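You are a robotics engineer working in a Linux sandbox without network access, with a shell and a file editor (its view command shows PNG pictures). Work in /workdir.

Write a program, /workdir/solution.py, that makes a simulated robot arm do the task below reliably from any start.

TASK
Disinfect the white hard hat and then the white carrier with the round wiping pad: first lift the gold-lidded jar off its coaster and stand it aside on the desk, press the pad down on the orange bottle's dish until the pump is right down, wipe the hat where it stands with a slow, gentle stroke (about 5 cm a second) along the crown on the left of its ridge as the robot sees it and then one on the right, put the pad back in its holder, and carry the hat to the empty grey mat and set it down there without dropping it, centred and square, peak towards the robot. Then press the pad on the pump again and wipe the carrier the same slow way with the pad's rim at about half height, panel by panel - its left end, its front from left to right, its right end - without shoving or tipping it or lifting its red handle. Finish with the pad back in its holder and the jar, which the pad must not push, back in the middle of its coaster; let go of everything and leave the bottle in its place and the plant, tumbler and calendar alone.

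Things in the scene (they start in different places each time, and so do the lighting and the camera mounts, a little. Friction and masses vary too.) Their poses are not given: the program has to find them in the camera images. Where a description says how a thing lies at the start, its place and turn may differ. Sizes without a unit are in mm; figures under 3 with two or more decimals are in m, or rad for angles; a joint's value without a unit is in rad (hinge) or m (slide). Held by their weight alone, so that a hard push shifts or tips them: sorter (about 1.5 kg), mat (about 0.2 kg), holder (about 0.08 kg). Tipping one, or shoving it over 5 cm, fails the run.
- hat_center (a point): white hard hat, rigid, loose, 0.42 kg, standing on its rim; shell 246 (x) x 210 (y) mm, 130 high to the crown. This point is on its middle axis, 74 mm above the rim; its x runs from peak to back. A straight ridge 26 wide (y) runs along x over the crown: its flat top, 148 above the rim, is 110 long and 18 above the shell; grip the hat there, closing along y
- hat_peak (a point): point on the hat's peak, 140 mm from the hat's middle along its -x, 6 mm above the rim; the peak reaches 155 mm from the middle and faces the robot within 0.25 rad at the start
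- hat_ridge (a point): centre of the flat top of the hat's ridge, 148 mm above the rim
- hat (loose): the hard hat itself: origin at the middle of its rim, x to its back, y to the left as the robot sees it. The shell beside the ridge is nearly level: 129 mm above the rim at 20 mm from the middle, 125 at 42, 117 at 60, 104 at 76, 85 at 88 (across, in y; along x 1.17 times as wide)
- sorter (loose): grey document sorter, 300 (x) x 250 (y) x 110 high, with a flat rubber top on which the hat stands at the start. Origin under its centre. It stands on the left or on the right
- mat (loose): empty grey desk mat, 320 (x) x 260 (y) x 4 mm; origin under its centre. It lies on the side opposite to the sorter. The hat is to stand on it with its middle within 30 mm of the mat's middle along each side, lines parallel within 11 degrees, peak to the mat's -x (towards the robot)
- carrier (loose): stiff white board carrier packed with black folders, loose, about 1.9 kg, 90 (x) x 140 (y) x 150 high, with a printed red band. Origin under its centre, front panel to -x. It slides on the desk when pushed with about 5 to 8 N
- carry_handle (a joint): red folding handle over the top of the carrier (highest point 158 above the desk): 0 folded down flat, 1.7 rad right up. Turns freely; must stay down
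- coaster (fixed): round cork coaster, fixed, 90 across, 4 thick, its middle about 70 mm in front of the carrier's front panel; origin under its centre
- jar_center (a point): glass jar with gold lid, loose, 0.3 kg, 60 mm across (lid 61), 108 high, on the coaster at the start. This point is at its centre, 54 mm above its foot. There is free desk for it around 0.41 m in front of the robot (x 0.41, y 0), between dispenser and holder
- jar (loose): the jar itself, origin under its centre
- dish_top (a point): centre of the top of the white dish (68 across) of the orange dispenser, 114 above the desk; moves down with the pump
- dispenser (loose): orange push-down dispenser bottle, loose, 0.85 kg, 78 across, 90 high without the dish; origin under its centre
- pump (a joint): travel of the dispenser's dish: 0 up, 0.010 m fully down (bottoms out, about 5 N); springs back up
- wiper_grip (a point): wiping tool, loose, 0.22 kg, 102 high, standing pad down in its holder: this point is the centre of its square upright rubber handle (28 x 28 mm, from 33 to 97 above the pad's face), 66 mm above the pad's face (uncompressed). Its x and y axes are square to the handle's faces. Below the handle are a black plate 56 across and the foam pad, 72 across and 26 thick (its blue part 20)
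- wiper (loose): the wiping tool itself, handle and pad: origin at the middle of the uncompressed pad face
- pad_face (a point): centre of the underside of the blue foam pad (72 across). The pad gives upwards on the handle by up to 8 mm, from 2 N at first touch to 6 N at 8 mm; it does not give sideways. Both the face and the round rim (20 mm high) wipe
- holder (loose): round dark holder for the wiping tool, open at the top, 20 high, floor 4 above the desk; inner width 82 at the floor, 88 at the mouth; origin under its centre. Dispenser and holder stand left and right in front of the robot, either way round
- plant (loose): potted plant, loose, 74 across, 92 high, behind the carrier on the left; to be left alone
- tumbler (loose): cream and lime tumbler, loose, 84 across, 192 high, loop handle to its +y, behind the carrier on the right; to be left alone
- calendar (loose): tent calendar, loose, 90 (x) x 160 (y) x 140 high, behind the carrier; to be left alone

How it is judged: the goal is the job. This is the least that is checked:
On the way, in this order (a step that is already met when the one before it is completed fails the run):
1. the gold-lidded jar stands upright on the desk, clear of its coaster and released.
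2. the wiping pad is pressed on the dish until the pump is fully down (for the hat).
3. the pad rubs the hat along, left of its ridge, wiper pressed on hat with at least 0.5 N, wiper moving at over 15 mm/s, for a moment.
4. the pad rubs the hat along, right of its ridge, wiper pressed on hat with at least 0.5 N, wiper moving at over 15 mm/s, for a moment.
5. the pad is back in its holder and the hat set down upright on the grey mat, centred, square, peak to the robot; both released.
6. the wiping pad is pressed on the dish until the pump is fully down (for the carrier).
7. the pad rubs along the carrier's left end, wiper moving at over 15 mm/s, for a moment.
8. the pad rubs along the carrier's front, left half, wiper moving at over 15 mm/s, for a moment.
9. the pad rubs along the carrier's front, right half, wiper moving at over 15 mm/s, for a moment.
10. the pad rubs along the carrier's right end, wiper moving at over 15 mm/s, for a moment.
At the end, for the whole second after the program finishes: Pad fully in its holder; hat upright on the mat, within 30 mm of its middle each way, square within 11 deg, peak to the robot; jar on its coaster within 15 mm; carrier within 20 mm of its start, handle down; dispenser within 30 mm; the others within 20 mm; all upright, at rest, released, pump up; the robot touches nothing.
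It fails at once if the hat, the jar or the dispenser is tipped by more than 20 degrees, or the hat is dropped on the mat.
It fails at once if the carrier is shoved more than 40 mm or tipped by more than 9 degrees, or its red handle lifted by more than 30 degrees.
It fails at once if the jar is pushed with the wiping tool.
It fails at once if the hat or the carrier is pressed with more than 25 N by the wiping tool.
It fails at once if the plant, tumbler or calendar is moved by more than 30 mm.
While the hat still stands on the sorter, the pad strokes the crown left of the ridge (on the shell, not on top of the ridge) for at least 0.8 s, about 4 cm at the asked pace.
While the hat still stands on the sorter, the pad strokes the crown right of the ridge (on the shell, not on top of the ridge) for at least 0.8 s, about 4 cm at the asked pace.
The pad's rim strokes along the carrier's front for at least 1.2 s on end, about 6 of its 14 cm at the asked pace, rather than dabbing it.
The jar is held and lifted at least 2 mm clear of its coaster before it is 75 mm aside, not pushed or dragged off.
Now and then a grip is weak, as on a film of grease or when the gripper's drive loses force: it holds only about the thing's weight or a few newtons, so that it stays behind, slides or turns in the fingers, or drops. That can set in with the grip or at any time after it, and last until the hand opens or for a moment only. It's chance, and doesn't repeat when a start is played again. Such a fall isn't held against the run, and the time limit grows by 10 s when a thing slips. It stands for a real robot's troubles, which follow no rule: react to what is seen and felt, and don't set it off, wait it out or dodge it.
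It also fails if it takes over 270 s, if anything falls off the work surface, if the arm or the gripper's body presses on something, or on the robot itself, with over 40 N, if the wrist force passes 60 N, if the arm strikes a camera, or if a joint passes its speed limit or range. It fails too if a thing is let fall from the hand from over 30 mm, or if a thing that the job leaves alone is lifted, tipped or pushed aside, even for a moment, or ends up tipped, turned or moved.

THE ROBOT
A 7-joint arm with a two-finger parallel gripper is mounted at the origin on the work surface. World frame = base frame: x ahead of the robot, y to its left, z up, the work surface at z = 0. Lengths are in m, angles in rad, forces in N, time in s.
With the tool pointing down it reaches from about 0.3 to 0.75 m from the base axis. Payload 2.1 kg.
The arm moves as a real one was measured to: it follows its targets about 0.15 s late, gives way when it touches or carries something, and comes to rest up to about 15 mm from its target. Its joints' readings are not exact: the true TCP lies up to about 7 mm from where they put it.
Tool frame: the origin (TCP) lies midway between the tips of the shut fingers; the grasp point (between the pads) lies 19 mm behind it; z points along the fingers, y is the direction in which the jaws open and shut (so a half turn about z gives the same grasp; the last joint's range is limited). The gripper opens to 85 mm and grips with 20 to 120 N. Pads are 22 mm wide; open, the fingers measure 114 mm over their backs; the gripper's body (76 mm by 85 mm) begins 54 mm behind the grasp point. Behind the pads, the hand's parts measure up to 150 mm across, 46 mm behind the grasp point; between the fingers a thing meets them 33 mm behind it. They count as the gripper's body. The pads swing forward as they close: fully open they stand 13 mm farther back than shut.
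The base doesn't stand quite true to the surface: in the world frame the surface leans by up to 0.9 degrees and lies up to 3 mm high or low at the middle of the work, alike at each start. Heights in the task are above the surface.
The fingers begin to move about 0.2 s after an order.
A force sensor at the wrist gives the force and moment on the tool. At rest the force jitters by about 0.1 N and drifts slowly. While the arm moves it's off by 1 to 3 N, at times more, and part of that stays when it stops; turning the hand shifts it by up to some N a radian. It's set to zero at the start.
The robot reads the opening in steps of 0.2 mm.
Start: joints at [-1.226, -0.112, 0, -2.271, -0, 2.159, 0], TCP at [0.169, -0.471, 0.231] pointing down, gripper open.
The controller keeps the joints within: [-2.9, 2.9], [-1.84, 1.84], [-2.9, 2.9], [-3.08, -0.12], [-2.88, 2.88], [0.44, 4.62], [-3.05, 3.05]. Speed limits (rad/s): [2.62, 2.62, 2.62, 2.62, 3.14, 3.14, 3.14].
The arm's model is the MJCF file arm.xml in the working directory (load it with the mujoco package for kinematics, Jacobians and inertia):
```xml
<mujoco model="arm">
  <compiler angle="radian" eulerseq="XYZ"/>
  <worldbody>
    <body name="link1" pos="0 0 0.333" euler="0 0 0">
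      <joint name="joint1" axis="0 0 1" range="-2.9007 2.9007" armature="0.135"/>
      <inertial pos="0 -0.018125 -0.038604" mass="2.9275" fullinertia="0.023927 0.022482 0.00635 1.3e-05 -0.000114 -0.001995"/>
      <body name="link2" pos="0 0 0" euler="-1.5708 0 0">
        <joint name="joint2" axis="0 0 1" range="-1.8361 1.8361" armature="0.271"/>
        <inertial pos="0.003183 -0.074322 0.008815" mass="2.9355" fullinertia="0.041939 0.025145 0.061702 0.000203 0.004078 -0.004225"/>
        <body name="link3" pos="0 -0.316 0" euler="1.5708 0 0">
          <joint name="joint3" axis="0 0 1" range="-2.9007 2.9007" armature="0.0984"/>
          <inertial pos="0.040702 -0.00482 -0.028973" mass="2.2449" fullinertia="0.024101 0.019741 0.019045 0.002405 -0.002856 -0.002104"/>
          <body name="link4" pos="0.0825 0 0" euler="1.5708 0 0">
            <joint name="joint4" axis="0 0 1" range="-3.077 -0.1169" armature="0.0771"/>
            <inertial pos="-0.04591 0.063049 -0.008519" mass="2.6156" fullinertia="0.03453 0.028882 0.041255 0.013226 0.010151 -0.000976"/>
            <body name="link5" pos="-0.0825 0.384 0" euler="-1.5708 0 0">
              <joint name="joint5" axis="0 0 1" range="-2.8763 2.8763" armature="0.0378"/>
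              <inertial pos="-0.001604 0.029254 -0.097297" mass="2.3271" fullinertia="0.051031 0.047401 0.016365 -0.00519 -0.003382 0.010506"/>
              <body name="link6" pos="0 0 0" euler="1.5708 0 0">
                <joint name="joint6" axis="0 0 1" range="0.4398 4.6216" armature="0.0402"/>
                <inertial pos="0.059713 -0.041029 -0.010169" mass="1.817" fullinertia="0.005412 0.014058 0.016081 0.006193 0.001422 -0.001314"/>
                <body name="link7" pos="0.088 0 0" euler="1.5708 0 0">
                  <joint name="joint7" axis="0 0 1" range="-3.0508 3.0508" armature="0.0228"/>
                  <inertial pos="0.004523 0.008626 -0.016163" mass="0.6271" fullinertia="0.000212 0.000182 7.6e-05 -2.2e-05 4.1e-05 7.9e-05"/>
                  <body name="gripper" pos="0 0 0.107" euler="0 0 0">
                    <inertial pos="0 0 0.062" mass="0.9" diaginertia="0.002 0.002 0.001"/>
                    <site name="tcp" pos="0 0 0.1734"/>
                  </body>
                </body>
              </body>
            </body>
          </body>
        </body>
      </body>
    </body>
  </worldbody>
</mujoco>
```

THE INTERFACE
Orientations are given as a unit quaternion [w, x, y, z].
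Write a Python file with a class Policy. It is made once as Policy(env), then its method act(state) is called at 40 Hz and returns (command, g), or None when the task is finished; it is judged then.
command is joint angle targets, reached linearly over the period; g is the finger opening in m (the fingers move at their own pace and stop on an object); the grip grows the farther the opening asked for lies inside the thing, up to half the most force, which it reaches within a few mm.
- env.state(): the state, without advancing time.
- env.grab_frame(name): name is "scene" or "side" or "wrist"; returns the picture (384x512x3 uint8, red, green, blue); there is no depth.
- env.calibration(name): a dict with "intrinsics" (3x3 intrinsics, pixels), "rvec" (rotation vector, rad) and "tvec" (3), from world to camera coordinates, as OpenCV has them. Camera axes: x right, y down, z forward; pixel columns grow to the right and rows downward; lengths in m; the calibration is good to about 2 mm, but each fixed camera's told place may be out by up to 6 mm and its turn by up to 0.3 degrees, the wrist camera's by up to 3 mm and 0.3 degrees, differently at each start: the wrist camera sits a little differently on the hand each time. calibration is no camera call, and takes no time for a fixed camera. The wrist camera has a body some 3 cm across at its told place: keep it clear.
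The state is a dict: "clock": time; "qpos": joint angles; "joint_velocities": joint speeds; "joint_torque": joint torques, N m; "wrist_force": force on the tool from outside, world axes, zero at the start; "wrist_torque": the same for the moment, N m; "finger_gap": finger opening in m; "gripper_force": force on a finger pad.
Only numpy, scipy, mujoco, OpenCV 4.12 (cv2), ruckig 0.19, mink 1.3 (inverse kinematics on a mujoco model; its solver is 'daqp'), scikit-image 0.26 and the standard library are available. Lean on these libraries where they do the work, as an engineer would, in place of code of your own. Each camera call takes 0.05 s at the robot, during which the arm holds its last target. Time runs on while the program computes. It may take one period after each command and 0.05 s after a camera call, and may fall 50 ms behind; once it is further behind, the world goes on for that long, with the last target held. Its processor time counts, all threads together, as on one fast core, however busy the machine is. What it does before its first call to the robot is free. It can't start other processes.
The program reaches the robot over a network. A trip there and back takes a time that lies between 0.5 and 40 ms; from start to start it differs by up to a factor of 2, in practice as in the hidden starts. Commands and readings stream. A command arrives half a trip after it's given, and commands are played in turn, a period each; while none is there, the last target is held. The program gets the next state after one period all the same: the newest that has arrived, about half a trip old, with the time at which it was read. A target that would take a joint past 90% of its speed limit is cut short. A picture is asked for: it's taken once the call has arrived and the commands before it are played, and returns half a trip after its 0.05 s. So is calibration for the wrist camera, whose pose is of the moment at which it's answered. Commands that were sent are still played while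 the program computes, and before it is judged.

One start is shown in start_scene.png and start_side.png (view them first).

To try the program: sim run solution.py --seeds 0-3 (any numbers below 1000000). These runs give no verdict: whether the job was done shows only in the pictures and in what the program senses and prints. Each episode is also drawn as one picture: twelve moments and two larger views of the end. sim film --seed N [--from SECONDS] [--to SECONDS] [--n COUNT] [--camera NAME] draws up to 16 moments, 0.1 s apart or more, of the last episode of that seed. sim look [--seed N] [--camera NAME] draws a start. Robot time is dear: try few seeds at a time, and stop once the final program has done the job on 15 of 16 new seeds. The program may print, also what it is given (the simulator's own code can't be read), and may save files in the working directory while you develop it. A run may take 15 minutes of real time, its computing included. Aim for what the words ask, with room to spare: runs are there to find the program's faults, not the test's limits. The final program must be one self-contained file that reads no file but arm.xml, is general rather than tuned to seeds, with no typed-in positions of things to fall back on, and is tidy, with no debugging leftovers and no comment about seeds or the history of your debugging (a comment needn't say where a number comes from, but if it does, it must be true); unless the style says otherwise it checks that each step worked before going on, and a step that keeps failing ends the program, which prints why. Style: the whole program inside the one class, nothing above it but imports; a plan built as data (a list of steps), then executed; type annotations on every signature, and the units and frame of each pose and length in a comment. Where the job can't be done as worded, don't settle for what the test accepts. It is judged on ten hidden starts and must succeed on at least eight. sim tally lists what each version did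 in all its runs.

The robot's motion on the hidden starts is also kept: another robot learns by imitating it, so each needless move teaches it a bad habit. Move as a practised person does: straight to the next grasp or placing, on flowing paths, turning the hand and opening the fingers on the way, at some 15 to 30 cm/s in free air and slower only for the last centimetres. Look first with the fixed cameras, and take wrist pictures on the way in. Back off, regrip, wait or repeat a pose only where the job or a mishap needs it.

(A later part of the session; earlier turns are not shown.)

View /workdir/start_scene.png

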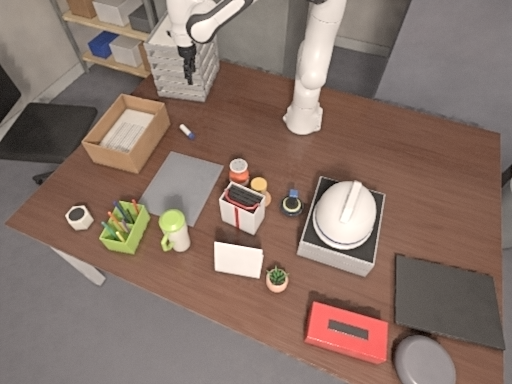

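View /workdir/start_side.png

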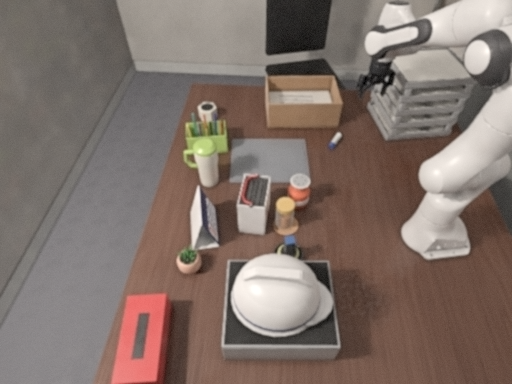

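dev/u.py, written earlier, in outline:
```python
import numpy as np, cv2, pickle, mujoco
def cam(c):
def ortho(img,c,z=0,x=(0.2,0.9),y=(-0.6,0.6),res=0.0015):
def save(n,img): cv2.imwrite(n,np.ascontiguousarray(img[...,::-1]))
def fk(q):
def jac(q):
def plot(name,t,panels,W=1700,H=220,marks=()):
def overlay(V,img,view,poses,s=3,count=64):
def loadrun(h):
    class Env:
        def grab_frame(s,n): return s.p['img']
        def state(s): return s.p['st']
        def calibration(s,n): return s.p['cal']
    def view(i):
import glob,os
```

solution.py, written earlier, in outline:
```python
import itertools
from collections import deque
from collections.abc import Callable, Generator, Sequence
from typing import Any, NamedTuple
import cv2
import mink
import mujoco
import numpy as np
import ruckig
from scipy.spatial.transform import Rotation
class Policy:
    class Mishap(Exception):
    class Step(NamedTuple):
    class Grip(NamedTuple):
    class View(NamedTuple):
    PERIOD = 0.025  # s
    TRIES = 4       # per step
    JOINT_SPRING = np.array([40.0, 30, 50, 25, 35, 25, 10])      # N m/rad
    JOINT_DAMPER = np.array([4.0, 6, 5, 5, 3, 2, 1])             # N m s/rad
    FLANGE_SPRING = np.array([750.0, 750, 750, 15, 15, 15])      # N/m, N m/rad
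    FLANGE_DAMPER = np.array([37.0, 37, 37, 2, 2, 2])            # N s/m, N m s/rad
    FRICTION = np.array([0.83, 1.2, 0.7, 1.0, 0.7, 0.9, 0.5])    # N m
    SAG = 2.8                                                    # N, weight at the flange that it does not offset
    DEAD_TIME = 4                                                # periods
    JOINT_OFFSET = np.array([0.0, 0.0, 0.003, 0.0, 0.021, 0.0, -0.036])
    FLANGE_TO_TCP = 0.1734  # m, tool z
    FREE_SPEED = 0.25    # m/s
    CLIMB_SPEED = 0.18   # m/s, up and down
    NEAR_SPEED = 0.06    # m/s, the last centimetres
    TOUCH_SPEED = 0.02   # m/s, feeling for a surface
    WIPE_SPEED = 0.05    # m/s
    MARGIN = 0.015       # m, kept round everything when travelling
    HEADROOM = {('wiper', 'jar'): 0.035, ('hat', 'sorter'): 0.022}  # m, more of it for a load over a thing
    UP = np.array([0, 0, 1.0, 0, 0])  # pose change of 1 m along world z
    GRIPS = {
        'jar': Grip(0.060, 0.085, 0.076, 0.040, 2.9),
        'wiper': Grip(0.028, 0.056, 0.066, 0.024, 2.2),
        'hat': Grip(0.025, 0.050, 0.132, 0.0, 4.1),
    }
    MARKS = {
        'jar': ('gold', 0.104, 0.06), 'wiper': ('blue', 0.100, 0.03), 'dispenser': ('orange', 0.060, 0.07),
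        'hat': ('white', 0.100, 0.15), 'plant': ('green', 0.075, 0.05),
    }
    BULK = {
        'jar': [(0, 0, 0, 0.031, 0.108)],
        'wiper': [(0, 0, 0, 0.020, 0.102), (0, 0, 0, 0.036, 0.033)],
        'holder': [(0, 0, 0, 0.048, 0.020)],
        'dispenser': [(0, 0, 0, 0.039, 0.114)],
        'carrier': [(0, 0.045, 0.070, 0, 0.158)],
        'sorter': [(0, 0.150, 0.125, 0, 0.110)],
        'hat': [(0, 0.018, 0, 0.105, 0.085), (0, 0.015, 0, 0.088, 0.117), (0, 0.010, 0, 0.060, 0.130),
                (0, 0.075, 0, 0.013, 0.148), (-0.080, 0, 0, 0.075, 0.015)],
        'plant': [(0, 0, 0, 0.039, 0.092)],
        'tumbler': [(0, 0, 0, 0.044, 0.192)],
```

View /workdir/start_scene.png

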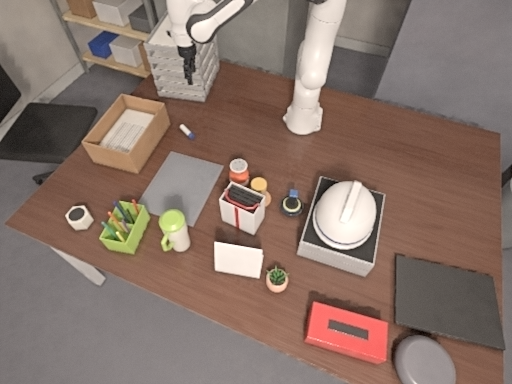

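```bash
cd /workdir && cat > dev/geo.py <<'E'
import sys; sys.path.insert(0,'dev'); sys.path.insert(0,'.')
from u import *
from solution import Policy
P=Policy(None); out={}
for i in list(range(2,12))+list(range(100,148)):
    try: d=pickle.load(open(f'data/s{i}.pkl','rb'))
    except Exception as e: continue
    vs=[P.make_view(d[n][0],d[n][1]['intrinsics'],P.extrinsics(d[n][1])) for n in ('scene','side')]
    P.poses={}; P.find_all(vs); out[i]={k:v.copy() for k,v in P.poses.items()}
pickle.dump(out,open('data/poses.pkl','wb'))
E
python dev/geo.py; cat > dev/st.py <<'E'
import sys; sys.path.insert(0,'dev'); sys.path.insert(0,'.')
from u import *
from solution import Policy
P=Policy(None)
for i,ps in pickle.load(open('data/poses.pkl','rb')).items():
    P.poses={k:v.copy() for k,v in ps.items()}; c=P.poses['carrier']
    for k in ('sorter','tumbler','plant','carrier','calendar','mat'): P.poses[k][2]=0
    P.poses['coaster']=P.poses['jar'].copy(); sp=P.free_spot(); P.poses['jar']=P.pose([*sp,0]); P.poses['hat']=P.poses['mat'].copy(); o=[]
    for w in ((0,1),(-1,0),(0,-1)):
        try:
            s=P.plan_stroke(np.array(w)); q=(s-c[:3])@P.rotation(c)*1000; a=0 if w[1] else 1; o.append('%4.0f..%4.0f@%3.0f'%(q[0,a],q[1,a],q[0,2]))
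        except Exception as e: o.append('NONE')
    rel=lambda n:((P.poses[n][:3]-c[:3])@P.rotation(c)*1000)[:2].round()
    print(i,*o,'tum',rel('tumbler'),'plant',rel('plant'),'sorter',rel('sorter'),round(P.poses['sorter'][3]-c[3],2))
E
python dev/st.py; ls data | head -80
```

```text
2   41.. -41@ 65   66.. -66@ 65  -41..  41@ 65 tum [  81. -232.] plant [141. 133.] sorter [-112.  377.] -0.16
3   41.. -41@ 65   66.. -66@ 65  -41..  41@ 65 tum [ 136. -224.] plant [101. 232.] sorter [ -79. -368.] 0.07
4   21.. -41@ 65   66.. -66@ 65  -41..  41@ 65 tum [ 106. -315.] plant [104. 115.] sorter [-124.  307.] -0.18
5   41.. -41@ 65   66.. -66@ 65  -41..  41@ 65 tum [ 174. -270.] plant [149. 122.] sorter [ -80. -411.] 0.01
6   41.. -41@ 65   66.. -66@ 65  -41.. -10@ 65 tum [ 102. -126.] plant [ 92. 207.] sorter [-205.  333.] 0.1
7   39.. -41@ 65   66.. -66@ 65  -41..  41@ 65 tum [  73. -240.] plant [105. 157.] sorter [-192. -327.] -0.16
8   41.. -41@ 65   66.. -66@ 65  -41..  41@ 65 tum [ 136. -261.] plant [163. 194.] sorter [-180.  322.] 0.11
9   41.. -41@ 65   66.. -66@ 65  -41..  41@ 65 tum [ 198. -183.] plant [197. 192.] sorter [ -23. -340.] 0.11
10    8.. -41@ 65   66.. -66@ 65  -41..  41@ 65 tum [ 120. -265.] plant [ 86. 139.] sorter [-138.  297.] 0.02
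11   41.. -41@ 65   66.. -66@ 65  -41..  41@ 65 tum [ 198. -241.] plant [135. 201.] sorter [-147.  432.] -0.12
100   41.. -41@ 65   66.. -66@ 65  -41..  18@ 65 tum [ 117. -153.] plant [153. 212.] sorter [-71. 414.] -0.19
101   41.. -41@ 65   66.. -66@ 65  -41..  -6@ 98 tum [  60. -164.] plant [130. 215.] sorter [ -97. -363.] 0.05
102   41.. -41@ 65   66.. -66@ 65  -41..  41@ 65 tum [ 121. -337.] plant [138. 103.] sorter [-87. 330.] -0.13
103   41.. -41@ 65   66.. -66@ 65  -41..  41@ 65 tum [ 141. -213.] plant [187. 116.] sorter [ -30. -415.] 0.16
104   41.. -41@ 65   66.. -66@ 65  -41..   8@ 65 tum [ 104. -156.] plant [ 71. 248.] sorter [-124.  431.] -0.03
105   41.. -41@ 65   66.. -66@ 65  -41..  41@ 65 tum [ 104. -191.] plant [104. 203.] sorter [-113.  340.] 0.01
106   41.. -41@ 65   66.. -66@ 65  -41..  41@ 65 tum [ 140. -218.] plant [164. 172.] sorter [ -79. -365.] -0.03
107   41.. -41@ 65   46.. -66@ 65  -41..  41@ 65 tum [ 171. -281.] plant [172. 153.] sorter [-158.  297.] 0.12
108   41.. -41@ 65   66.. -66@ 65  -41..  41@ 65 tum [ 213. -188.] plant [204. 195.] sorter [-122.  343.] 0.01
109   41.. -41@ 65   66.. -66@ 65  -41..  41@ 65 tum [  48. -223.] plant [155. 187.] sorter [-185. -344.] -0.16
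110   41.. -41@ 65   66.. -66@ 65  -41..  41@ 65 tum [ 115. -260.] plant [167. 106.] sorter [-117. -445.] 0.01
111    0.. -41@ 65   66.. -66@ 65  -41..  41@ 65 tum [ 131. -289.] plant [ 80. 134.] sorter [-139.  315.] 0.08
112   41.. -41@ 65   66.. -66@ 65  -41..  41@ 65 tum [ 150. -208.] plant [121. 186.] sorter [-119.  297.] -0.02
113   41.. -41@ 65   66.. -66@ 65  -41..  41@ 65 tum [ 126. -256.] plant [145. 182.] sorter [-85. 368.] -0.04
114   41.. -41@ 65   66.. -66@ 65  -41.. -14@ 98 tum [  59. -157.] plant [ 87. 210.] sorter [-156. -333.] -0.04
115   14.. -41@ 65   66.. -63@ 65  -41..  41@ 65 tum [  71. -259.] plant [ 81. 156.] sorter [-169. -391.] 0.06
116   41.. -41@ 65   66.. -66@ 65  -41..  41@ 65 tum [  97. -210.] plant [135. 192.] sorter [-107.  386.] -0.01
117   41.. -41@ 65   66.. -66@ 65  -41..  41@ 65 tum [ 157. -230.] plant [160. 179.] sorter [-87. 358.] -0.06
118   41.. -41@ 65   66.. -66@ 65  -41..  41@ 65 tum [ 109. -229.] plant [119. 213.] sorter [-123. -303.] -0.03
119   41.. -41@ 65   66.. -66@ 65  -41.. -10@ 98 tum [  49. -171.] plant [118. 221.] sorter [-176.  308.] 0.01
120   41.. -41@ 65   66.. -66@ 65  -41..  41@ 65 tum [ 163. -242.] plant [142. 184.] sorter [-74. 366.] 0.04
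121   41.. -41@ 65   66.. -66@ 65  -41..  41@ 65 tum [ 157. -282.] plant [138. 143.] sorter [-85. 295.] -0.02
122   12.. -41@ 65   66.. -66@ 65  -41..  41@ 65 tum [ 111. -188.] plant [ 79. 156.] sorter [-192.  342.] 0.0
123   41.. -41@ 65   66.. -66@ 65  -41..  41@ 65 tum [  78. -209.] plant [137. 183.] sorter [-180. -311.] -0.17
124   41.. -41@ 65   66.. -66@ 65  -41..  41@ 65 tum [  62. -239.] plant [158. 150.] sorter [-167. -363.] 0.01
125   16.. -41@ 65   66.. -66@ 65  -41..  41@ 65 tum [ 113. -208.] plant [ 68. 171.] sorter [-217.  319.] 0.01
126   41.. -41@ 65   66.. -66@ 65  -41..  41@ 65 tum [ 168. -229.] plant [155. 173.] sorter [-135.  318.] 0.19
127   41.. -41@ 65   66.. -66@ 65  -41..  41@ 65 tum [ 125. -166.] plant [180. 152.] sorter [-138.  392.] 0.08
128   41.. -41@ 65   66.. -66@ 65  -41..  41@ 65 tum [ 154. -292.] plant [160. 131.] sorter [-134. -370.] -0.12
129   41.. -41@ 65   66.. -66@ 65  -41..  41@ 65 tum [ 123. -214.] plant [156. 208.] sorter [-149. -376.] -0.0
130   41.. -41@ 65   66.. -66@ 65  -41..  41@ 65 tum [ 134. -299.] plant [144.  68.] sorter [-113. -400.] -0.01
131   37..  -2@ 65   66.. -66@ 65  -41..  41@ 65 tum [  67. -283.] plant [118. 126.] sorter [-136.  295.] -0.19
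132   41.. -41@ 65   66.. -66@ 65  -41..  41@ 65 tum [ 108. -182.] plant [108. 225.] sorter [-136. -315.] 0.04
133   31.. -41@ 65   66.. -66@ 65  -41..  18@ 65 tum [  50. -188.] plant [106. 141.] sorter [-81. 395.] -0.06
134   41.. -41@ 65   66.. -66@ 65  -41..   0@ 65 tum [  95. -157.] plant [ 59. 199.] sorter [-118. -311.] 0.11
135   41.. -41@ 65   66.. -66@ 65  -41..  41@ 65 tum [ 130. -233.] plant [180. 128.] sorter [-134.  324.] -0.03
136   41.. -41@ 65   66.. -66@ 65  -41..  41@ 65 tum [ 152. -252.] plant [135.  91.] sorter [-106.  303.] -0.06
137   14.. -41@ 65   66.. -66@ 65  -41..  41@ 65 tum [  43. -275.] plant [ 96. 127.] sorter [-159.  301.] -0.02
138   41.. -41@ 65   66.. -66@ 65  -41..  41@ 65 tum [ 191. -143.] plant [190. 204.] sorter [-90. 422.] 0.15
139   41.. -41@ 65   66.. -66@ 65  -41..  41@ 65 tum [  98. -230.] plant [ 77. 189.] sorter [-209.  366.] -0.12
140   41.. -41@ 65   66.. -66@ 65  -41..  41@ 65 tum [  66. -243.] plant [ 35. 203.] sorter [-171.  374.] 0.04
141    4.. -41@ 65   66.. -66@ 65  -41..  41@ 65 tum [ 135. -273.] plant [ 86. 125.] sorter [-110. -448.] 0.01
142   33.. -41@ 65   66.. -66@ 65  -41..  41@ 65 tum [  76. -290.] plant [112. 135.] sorter [-213. -324.] 0.01
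143   41.. -12@ 65   66.. -66@ 65  -41..  41@ 65 tum [  79. -286.] plant [123. 143.] sorter [-176.  268.] -0.01
144   41.. -41@ 65   66.. -66@ 65  -41..  35@ 65 tum [ 123. -162.] plant [168. 150.] sorter [-153. -268.] -0.18
145   41.. -41@ 65   66.. -66@ 65  -41..  41@ 65 tum [ 130. -228.] plant [105. 179.] sorter [-194.  357.] -0.08
146   41.. -41@ 65   66.. -66@ 65  -41..  41@ 65 tum [ 135. -342.] plant [124.  76.] sorter [-138.  308.] -0.06
147   41.. -41@ 65   66.. -66@ 65  -41..  41@ 65 tum [ 127. -215.] plant [ 76. 184.] sorter [ -93. -416.] 0.11
map0.txt
p1_379f74.pkl
p1_39e9e6.pkl
poses.pkl
r_2345_15345.pkl
r_2790_16865.pkl
r_3414_16321.pkl
r_3831_16739.pkl
r_4823_15930.pkl
r_5930_16321.pkl
r_6379_16321.pkl
r_7768_16806.pkl
r_7912_15930.pkl
r_8033_16671.pkl
r_9011_15345.pkl
r_9011_15930.pkl
r_9521_16321.pkl
runs.txt
s0.pkl
s1.pkl
s10.pkl
s100.pkl
s101.pkl
s102.pkl
s103.pkl
s104.pkl
s105.pkl
s106.pkl
s107.pkl
s108.pkl
s109.pkl
s11.pkl
s110.pkl
s111.pkl
s112.pkl
s113.pkl
s114.pkl
s115.pkl
s116.pkl
s117.pkl
s118.pkl
s119.pkl
s120.pkl
s121.pkl
s122.pkl
s123.pkl
s124.pkl
s125.pkl
s126.pkl
s127.pkl
s128.pkl
s129.pkl
s130.pkl
s131.pkl
s132.pkl
s133.pkl
s134.pkl
s135.pkl
s136.pkl
s137.pkl
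s138.pkl
s139.pkl
s140.pkl
s141.pkl
s142.pkl
s143.pkl
s144.pkl
s145.pkl
s146.pkl
s147.pkl
s2.pkl
s3.pkl
s4.pkl
s5.pkl
s6.pkl
s7.pkl
s8.pkl
s9.pkl
```

```bash
cd /workdir && cat data/runs.txt | tail -20; python - <<'E'
import sys; sys.path.insert(0,'dev'); sys.path.insert(0,'.')
from u import *
d=rd('8033')
for i,p in enumerate(d['pics']): print(i,p['name'],p['step'],round(p['st']['clock'],1))
ims=[d['pics'][2]['img']]+[p['img'] for p in d['pics'] if 'left end' in p['step']]
save('pics/a.png',np.hstack([cv2.resize(i,None,fx=2,fy=2,interpolation=cv2.INTER_CUBIC) for i in ims]))
E
```

View /workdir/pics/a.png

```text
seed 119 drawn, picture: /workdir/pics/film_76_119.png
1 run
seed 114: ran (71.83 s, 0.19 s of it while the program computed)
  peaks (forces smoothed over 0.04 s; joint_speed as a share of its limit): {'wrist_N': 11.33, 'joint_speed': 0.47}
  printed:
    log 3831_16739
seed 114 drawn, picture: /workdir/pics/film_77_114.png
1 run
seed 144: ran (68.95 s, 0.19 s of it while the program computed)
  peaks (forces smoothed over 0.04 s; joint_speed as a share of its limit): {'wrist_N': 11.24, 'joint_speed': 0.51}
  printed:
    log 7768_16806
seed 144 drawn, picture: /workdir/pics/film_78_144.png
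1 run
seed 131: ran (73.16 s, 0.2 s of it while the program computed)
  peaks (forces smoothed over 0.04 s; joint_speed as a share of its limit): {'wrist_N': 10.71, 'joint_speed': 0.44}
  printed:
    log 2790_16865
seed 131 drawn, picture: /workdir/pics/film_79_131.png
1 run
0 scene find everything 0.1
1 side find everything 0.1
2 wrist find everything 3.2
3 wrist stand the jar aside 7.9
4 wrist stand the jar aside 11.0
5 wrist wipe the hat left of its ridge 17.1
6 wrist put the pad back 28.0
7 wrist put the pad back 30.1
8 wrist carry the hat to the mat 36.7
9 wrist carry the hat to the mat 40.9
10 wrist wipe the carrier's left end 47.1
11 wrist put the pad back 63.7
12 wrist put the jar back on its coaster 68.9
13 scene withdraw 69.9
14 side withdraw 69.9
15 wrist withdraw 70.0
```

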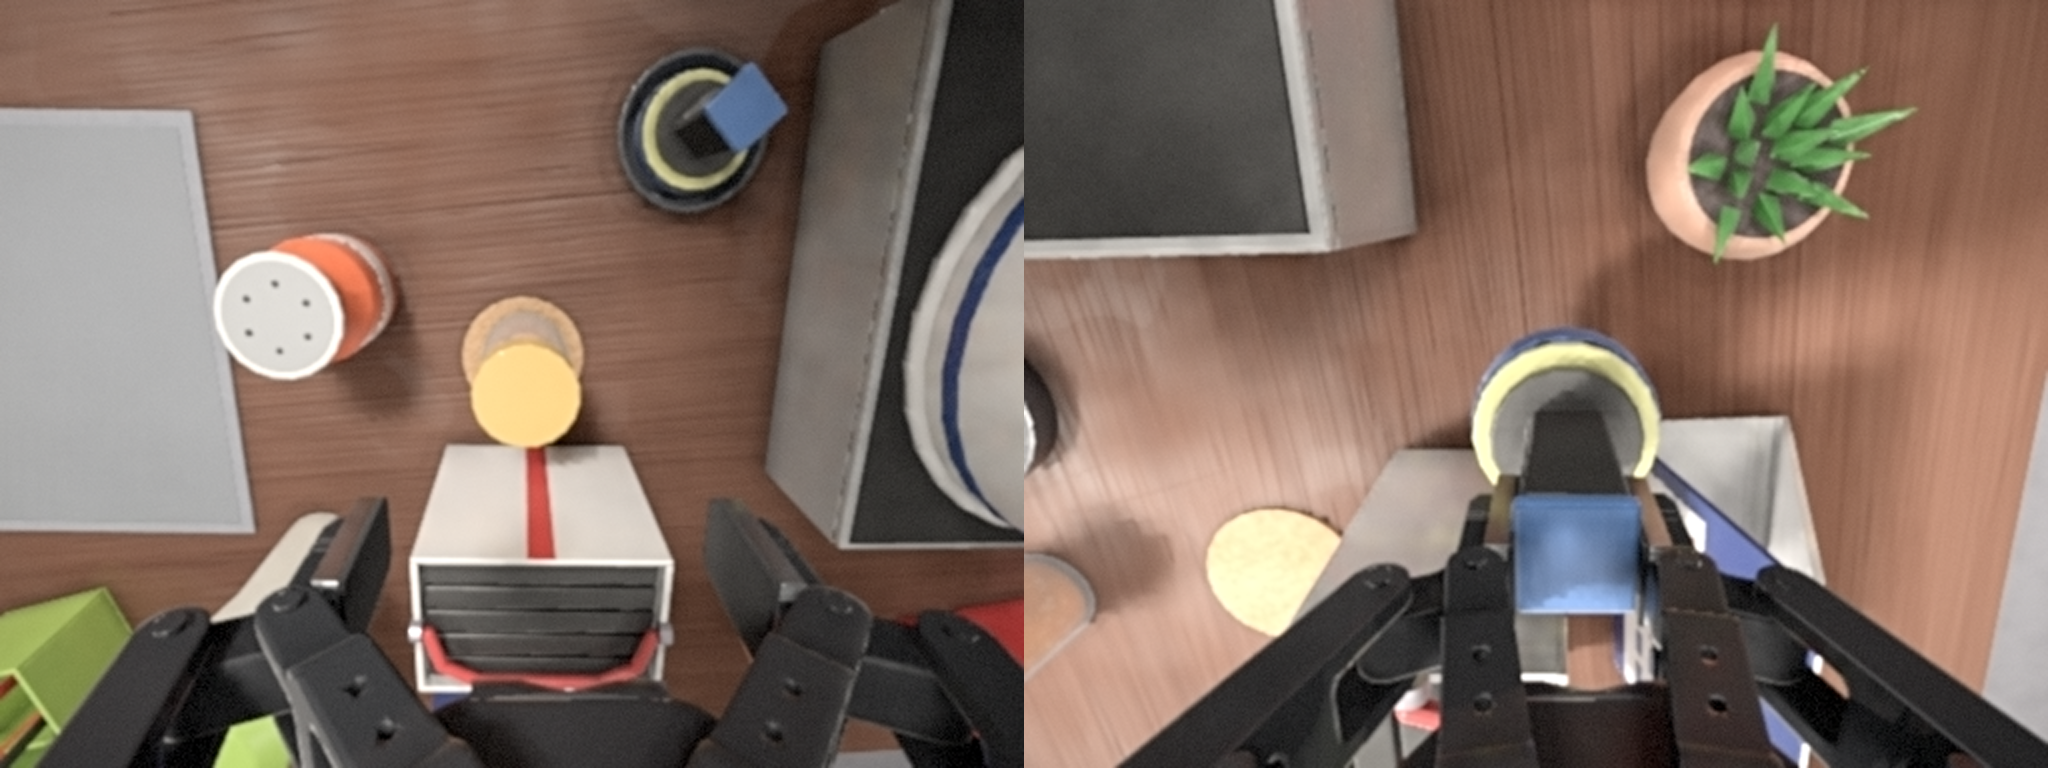

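```bash
cd /workdir && cat dev/pl.py; python dev/pl.py 8033 47 59.5 | tail -30
```

View /workdir/pics/p.png

```text
import sys,glob,os; sys.path.insert(0,'dev'); sys.path.insert(0,'.')
from u import *
from solution import Policy
d=rd(sys.argv[1]); log=d['log']
t0,t1=(float(x) for x in sys.argv[2:4]) if len(sys.argv)>2 else (0,999)
if len(sys.argv)<3:
  for n in d['notes']: print(round(n[0],2),*[x*1000 if isinstance(x,np.ndarray) else round(x,2) if isinstance(x,float) else x for x in n[1:]])
t=np.array([l[0]['clock'] for l in log]); p=np.array([fk(l[0]['qpos']+Policy.JOINT_OFFSET)[0] for l in log]); tg=np.array([l[2] for l in log])
m=(t>t0)&(t<t1); g=lambda k: np.array([l[0][k] for l in log])
e=(np.r_[[tg[0,:3]]*4,tg[:-4,:3]]-p)*1000
plot('pics/p.png',t[m],[(a,b[m]) for a,b in [('tcp',p),('err mm',e),('speed,touch',np.c_[np.linalg.norm(np.gradient(p,t,axis=0),axis=1),[0.1*l[3] for l in log]]),('F',g('wrist_force')),('T',g('wrist_torque')),('gap,gf/1000',np.c_[g('finger_gap'),g('gripper_force')/1000,[l[1][1] for l in log]])]],W=1900,H=250)
ims=[p['img'].copy() for p in d['pics'] if t0<=p['st']['clock']<t1]
for im,p in zip(ims,[p for p in d['pics'] if t0<=p['st']['clock']<t1]): cv2.putText(im,f"{p['st']['clock']:.1f} {p['held']}",(5,20),0,0.7,(255,255,0),2)
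while len(ims)%4 or not ims: ims.append(np.zeros((384,512,3),'u1'))
save('pics/w.png',np.vstack([np.hstack(ims[k:k+4]) for k in range(0,len(ims),4)]))
```

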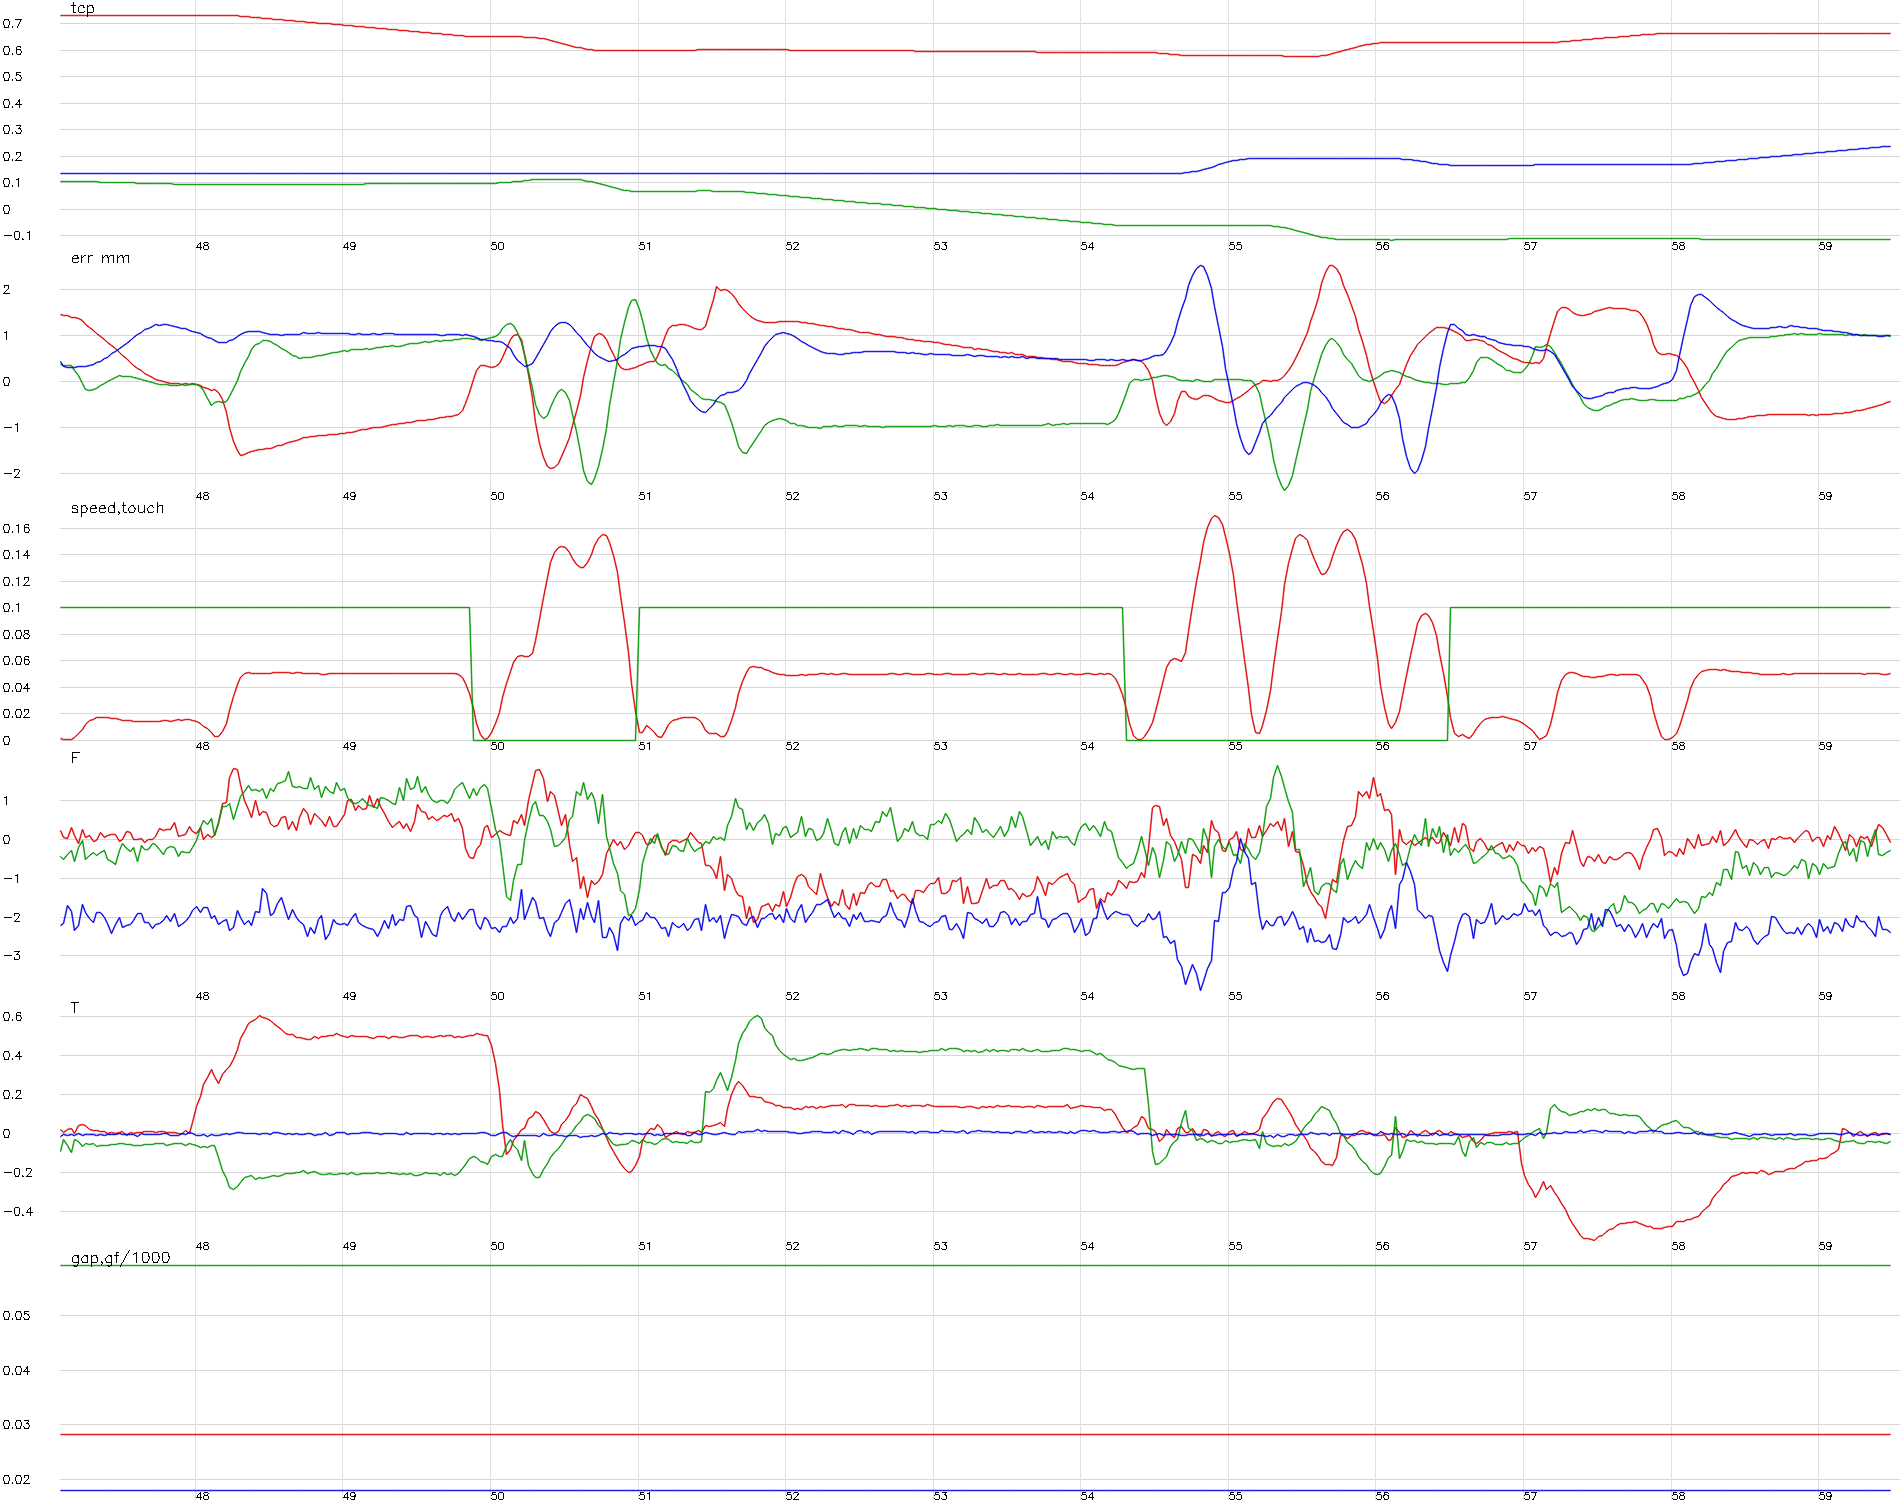

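```bash
cd /workdir && python - <<'E'
import sys; sys.path.insert(0,'dev'); sys.path.insert(0,'.')
from u import *
from solution import Policy
P=Policy(None); ps=pickle.load(open('data/poses.pkl','rb')); ims=[]
for i in (6,100,101,104,114,119,133,134,144,127,105,132,102,138,109,122,123,116):
    d=pickle.load(open(f'data/s{i}.pkl','rb')); v=P.make_view(d['scene'][0],d['scene'][1]['intrinsics'],P.extrinsics(d['scene'][1]))
    c=P.project(v,ps[i]['tumbler'][:3]+(0,0.03,0.1)).astype(int)
    im=cv2.resize(d['scene'][0][c[1]-50:c[1]+50,c[0]-50:c[0]+50],None,fx=3,fy=3,interpolation=cv2.INTER_CUBIC); cv2.putText(im,str(i),(3,15),0,.6,(255,255,0)); ims.append(im)
save('pics/a.png',np.vstack([np.hstack(ims[k:k+6]) for k in (0,6,12)]))
E
```

View /workdir/pics/a.png

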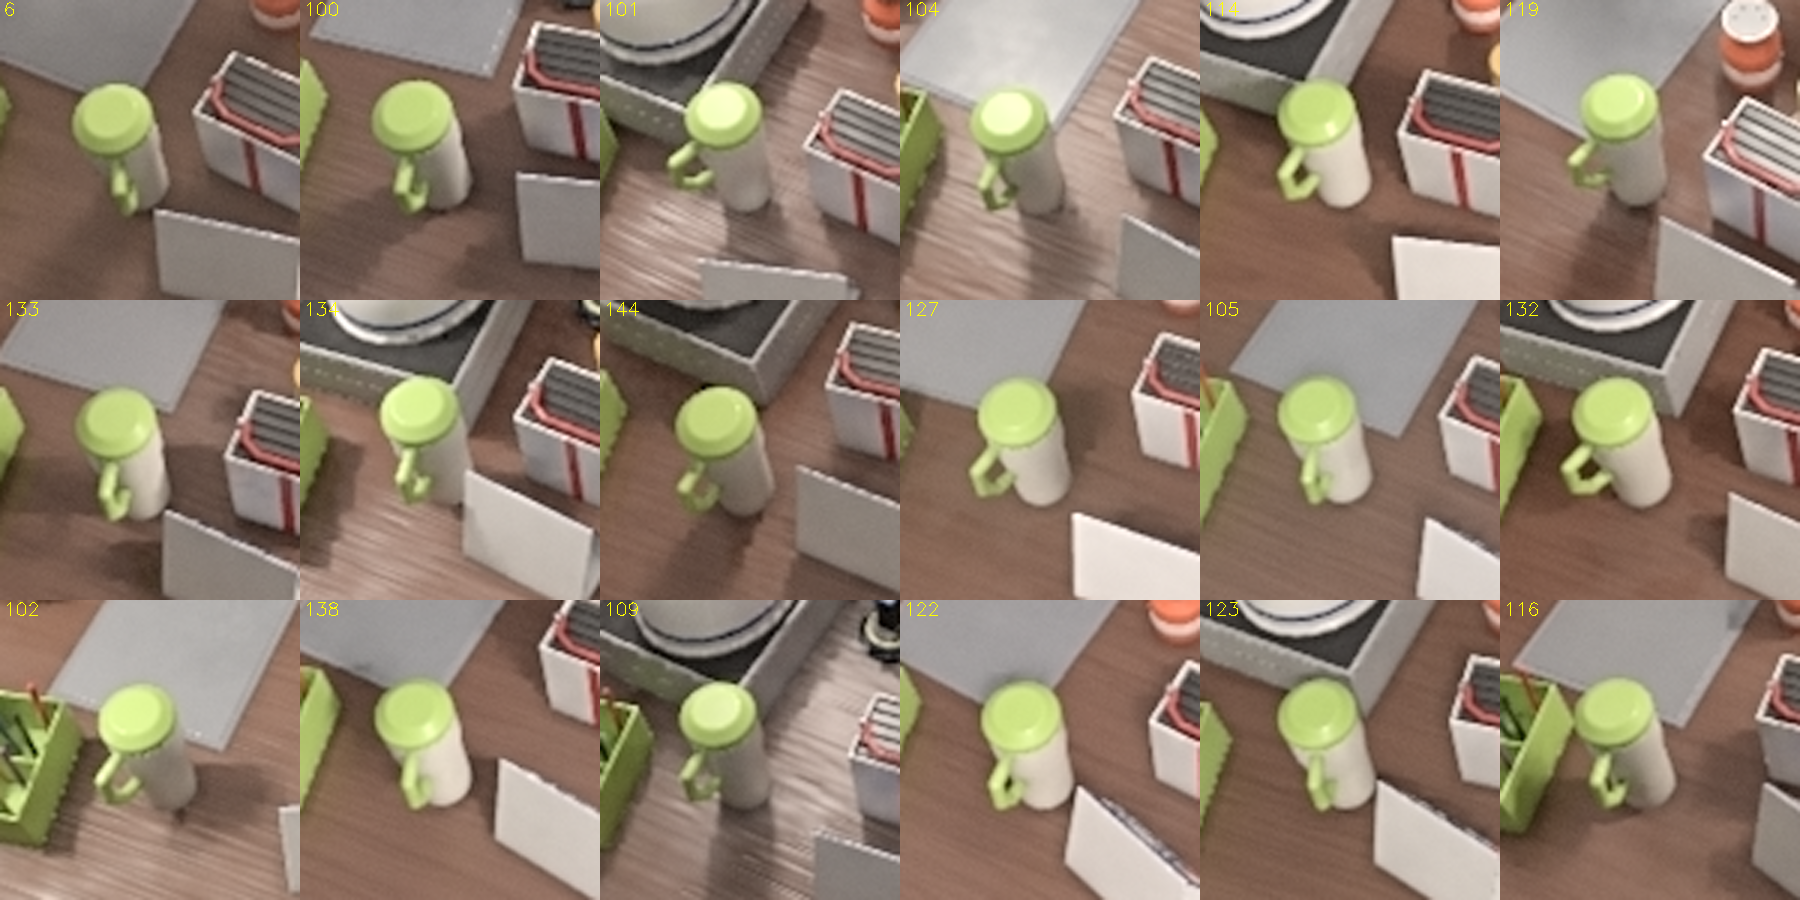

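```bash
cd /workdir && grep -B3 -A2 'log ' data/runs.txt | grep -E 'seed [0-9]+:|log|s, ' | tail -40; python - <<'E'
import sys; sys.path.insert(0,'dev'); sys.path.insert(0,'.')
from u import *
for f in sorted(glob.glob('data/r_*.pkl'),key=os.path.getmtime):
    d=rd(f); L=d['log']; t=np.array([l[0]['clock'] for l in L]); gf=np.array([l[0]['gripper_force'] for l in L]); held=np.array([bool(l[4]) for l in L]); gap=np.array([l[0]['finger_gap'] for l in L]); Fz=np.array([l[0]['wrist_force'][2] for l in L])
    w=np.where(held&(gf<40))[0]
    print(f,len(w),t[w].round(2)[:60])
    if len(w)>4:
        s=slice(w[0]-4,min(w[-1]+8,w[0]+50)); print(gf[s].round(1)); print((gap[s]*1000).round(1)); print(Fz[s].round(1))
E
```

```text
    25.4 s, wipe the hat right of its ridge: no recovery
    26.0 s, wipe the hat right of its ridge: no recovery
    log 582964
    15.7 s, press the pump for the hat: no recovery
    16.2 s, press the pump for the hat: no recovery
    log 582964
seed 3: stopped at 10.48 s: the arm or the gripper's body pressed on something with over 40 N (gripper body on wiper_c2) (10.48 s, 0.12 s of it while the program computed)
seed 2: ran (27.41 s, 0.11 s of it while the program computed)
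    log 9011_15345
    24.4 s, wipe the hat right of its ridge: the pad did not stay on the hat
    25.0 s, wipe the hat right of its ridge: no recovery
seed 3: ran (68.8 s, 0.11 s of it while the program computed)
    log 2345_15345
seed 0: ran (87.58 s, 0.23 s of it while the program computed)
    log 7912_15930
    23.3 s, wipe the hat right of its ridge: the pad did not meet the crown
    79.1 s, put the jar back on its coaster: the jar has slipped in the fingers (-0.015 m, -0.20 rad)
seed 1: ran (72.19 s, 0.12 s of it while the program computed)
    log 4823_15930
seed 2: ran (72.77 s, 0.12 s of it while the program computed)
    log 9011_15930
seed 4: ran (71.23 s, 0.13 s of it while the program computed)
    log 6379_16321
seed 5: ran (70.72 s, 0.15 s of it while the program computed)
    log 3414_16321
seed 6: ran (72.43 s, 0.13 s of it while the program computed)
    log 9521_16321
    32.7 s, carry the hat to the mat: the hat has slipped out of the fingers
seed 7: ran (70.68 s, 0.14 s of it while the program computed)
    log 5930_16321
seed 119: ran (71.29 s, 0.19 s of it while the program computed)
    log 8033_16671
seed 114: ran (71.83 s, 0.19 s of it while the program computed)
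    log 3831_16739
seed 144: ran (68.95 s, 0.19 s of it while the program computed)
    log 7768_16806
seed 131: ran (73.16 s, 0.2 s of it while the program computed)
    log 2790_16865
data/r_9011_15345.pkl 0 []
data/r_2345_15345.pkl 0 []
data/r_4823_15930.pkl 0 []
data/r_9011_15930.pkl 0 []
data/r_7912_15930.pkl 0 []
data/r_6379_16321.pkl 4 [11.52 11.55 11.58 11.6 ]
data/r_5930_16321.pkl 0 []
data/r_3414_16321.pkl 0 []
data/r_9521_16321.pkl 115 [5.27 5.29 5.32 5.34 5.37 5.39 5.42 5.44 5.47 5.49 5.52 5.54 5.57 5.59 5.62 5.64 5.67 5.69 5.72 5.74 5.77 5.79 5.82 5.84 5.87 5.89 5.92 5.94 5.97 5.99 6.02 6.04 6.07 6.09 6.12 6.14 6.17
 6.19 6.22 6.24 6.27 6.29 6.32 6.34 6.37 6.39 6.42 6.44 6.47 6.49 6.52 6.54 6.57 6.59 6.62 6.64 6.67 6.69 6.72 6.74]
[65.5 65.5 65.4 65.3 38.8 34.5 30.5 28.9 28.4 28.3 28.2 28.2 28.2 28.2 28.1 28.1 28.1 28.1 28.1 28.1 28.1 28.1 28.1 28.1 28.1 28.1 28.2 28.2 28.2 28.2 28.2 28.2 28.2 28.2 28.2 28.2 28.2
 28.2 28.2 28.2 28.2 28.2 28.2 28.2 28.2 28.2 28.2 28.2 28.2 28.2 28.2 28.2 28.2 28.2]
[59.3 59.3 59.3 59.3 59.9 60.1 60.1 60.2 60.2 60.2 60.2 60.2 60.2 60.2 60.2 60.2 60.2 60.2 60.2 60.2 60.2 60.2 60.2 60.2 60.2 60.2 60.2 60.2 60.2 60.2 60.2 60.2 60.2 60.2 60.2 60.2 60.2
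 60.2 60.2 60.2 60.2 60.2 60.2 60.2 60.2 60.2 60.2 60.2 60.2 60.2 60.2 60.2 60.2 60.2]
[ 1.1  2.  -0.1 -1.4 -2.2 -2.8 -3.  -3.9 -3.7 -3.7 -3.5 -3.  -2.4 -1.9 -1.4 -1.  -1.2 -0.8 -0.5 -0.8 -0.1 -0.1 -0.5 -0.9 -1.1 -1.3 -1.5 -2.1 -2.3 -2.4 -2.  -1.9 -2.  -2.  -2.1 -2.2 -1.6
 -1.  -1.7 -1.8 -2.1 -1.8 -1.2 -0.9 -1.1 -1.4 -2.  -1.7 -1.9 -1.7 -1.5 -1.9 -2.3 -2.1]
data/r_8033_16671.pkl 0 []
data/r_3831_16739.pkl 0 []
data/r_7768_16806.pkl 0 []
data/r_2790_16865.pkl 0 []
```

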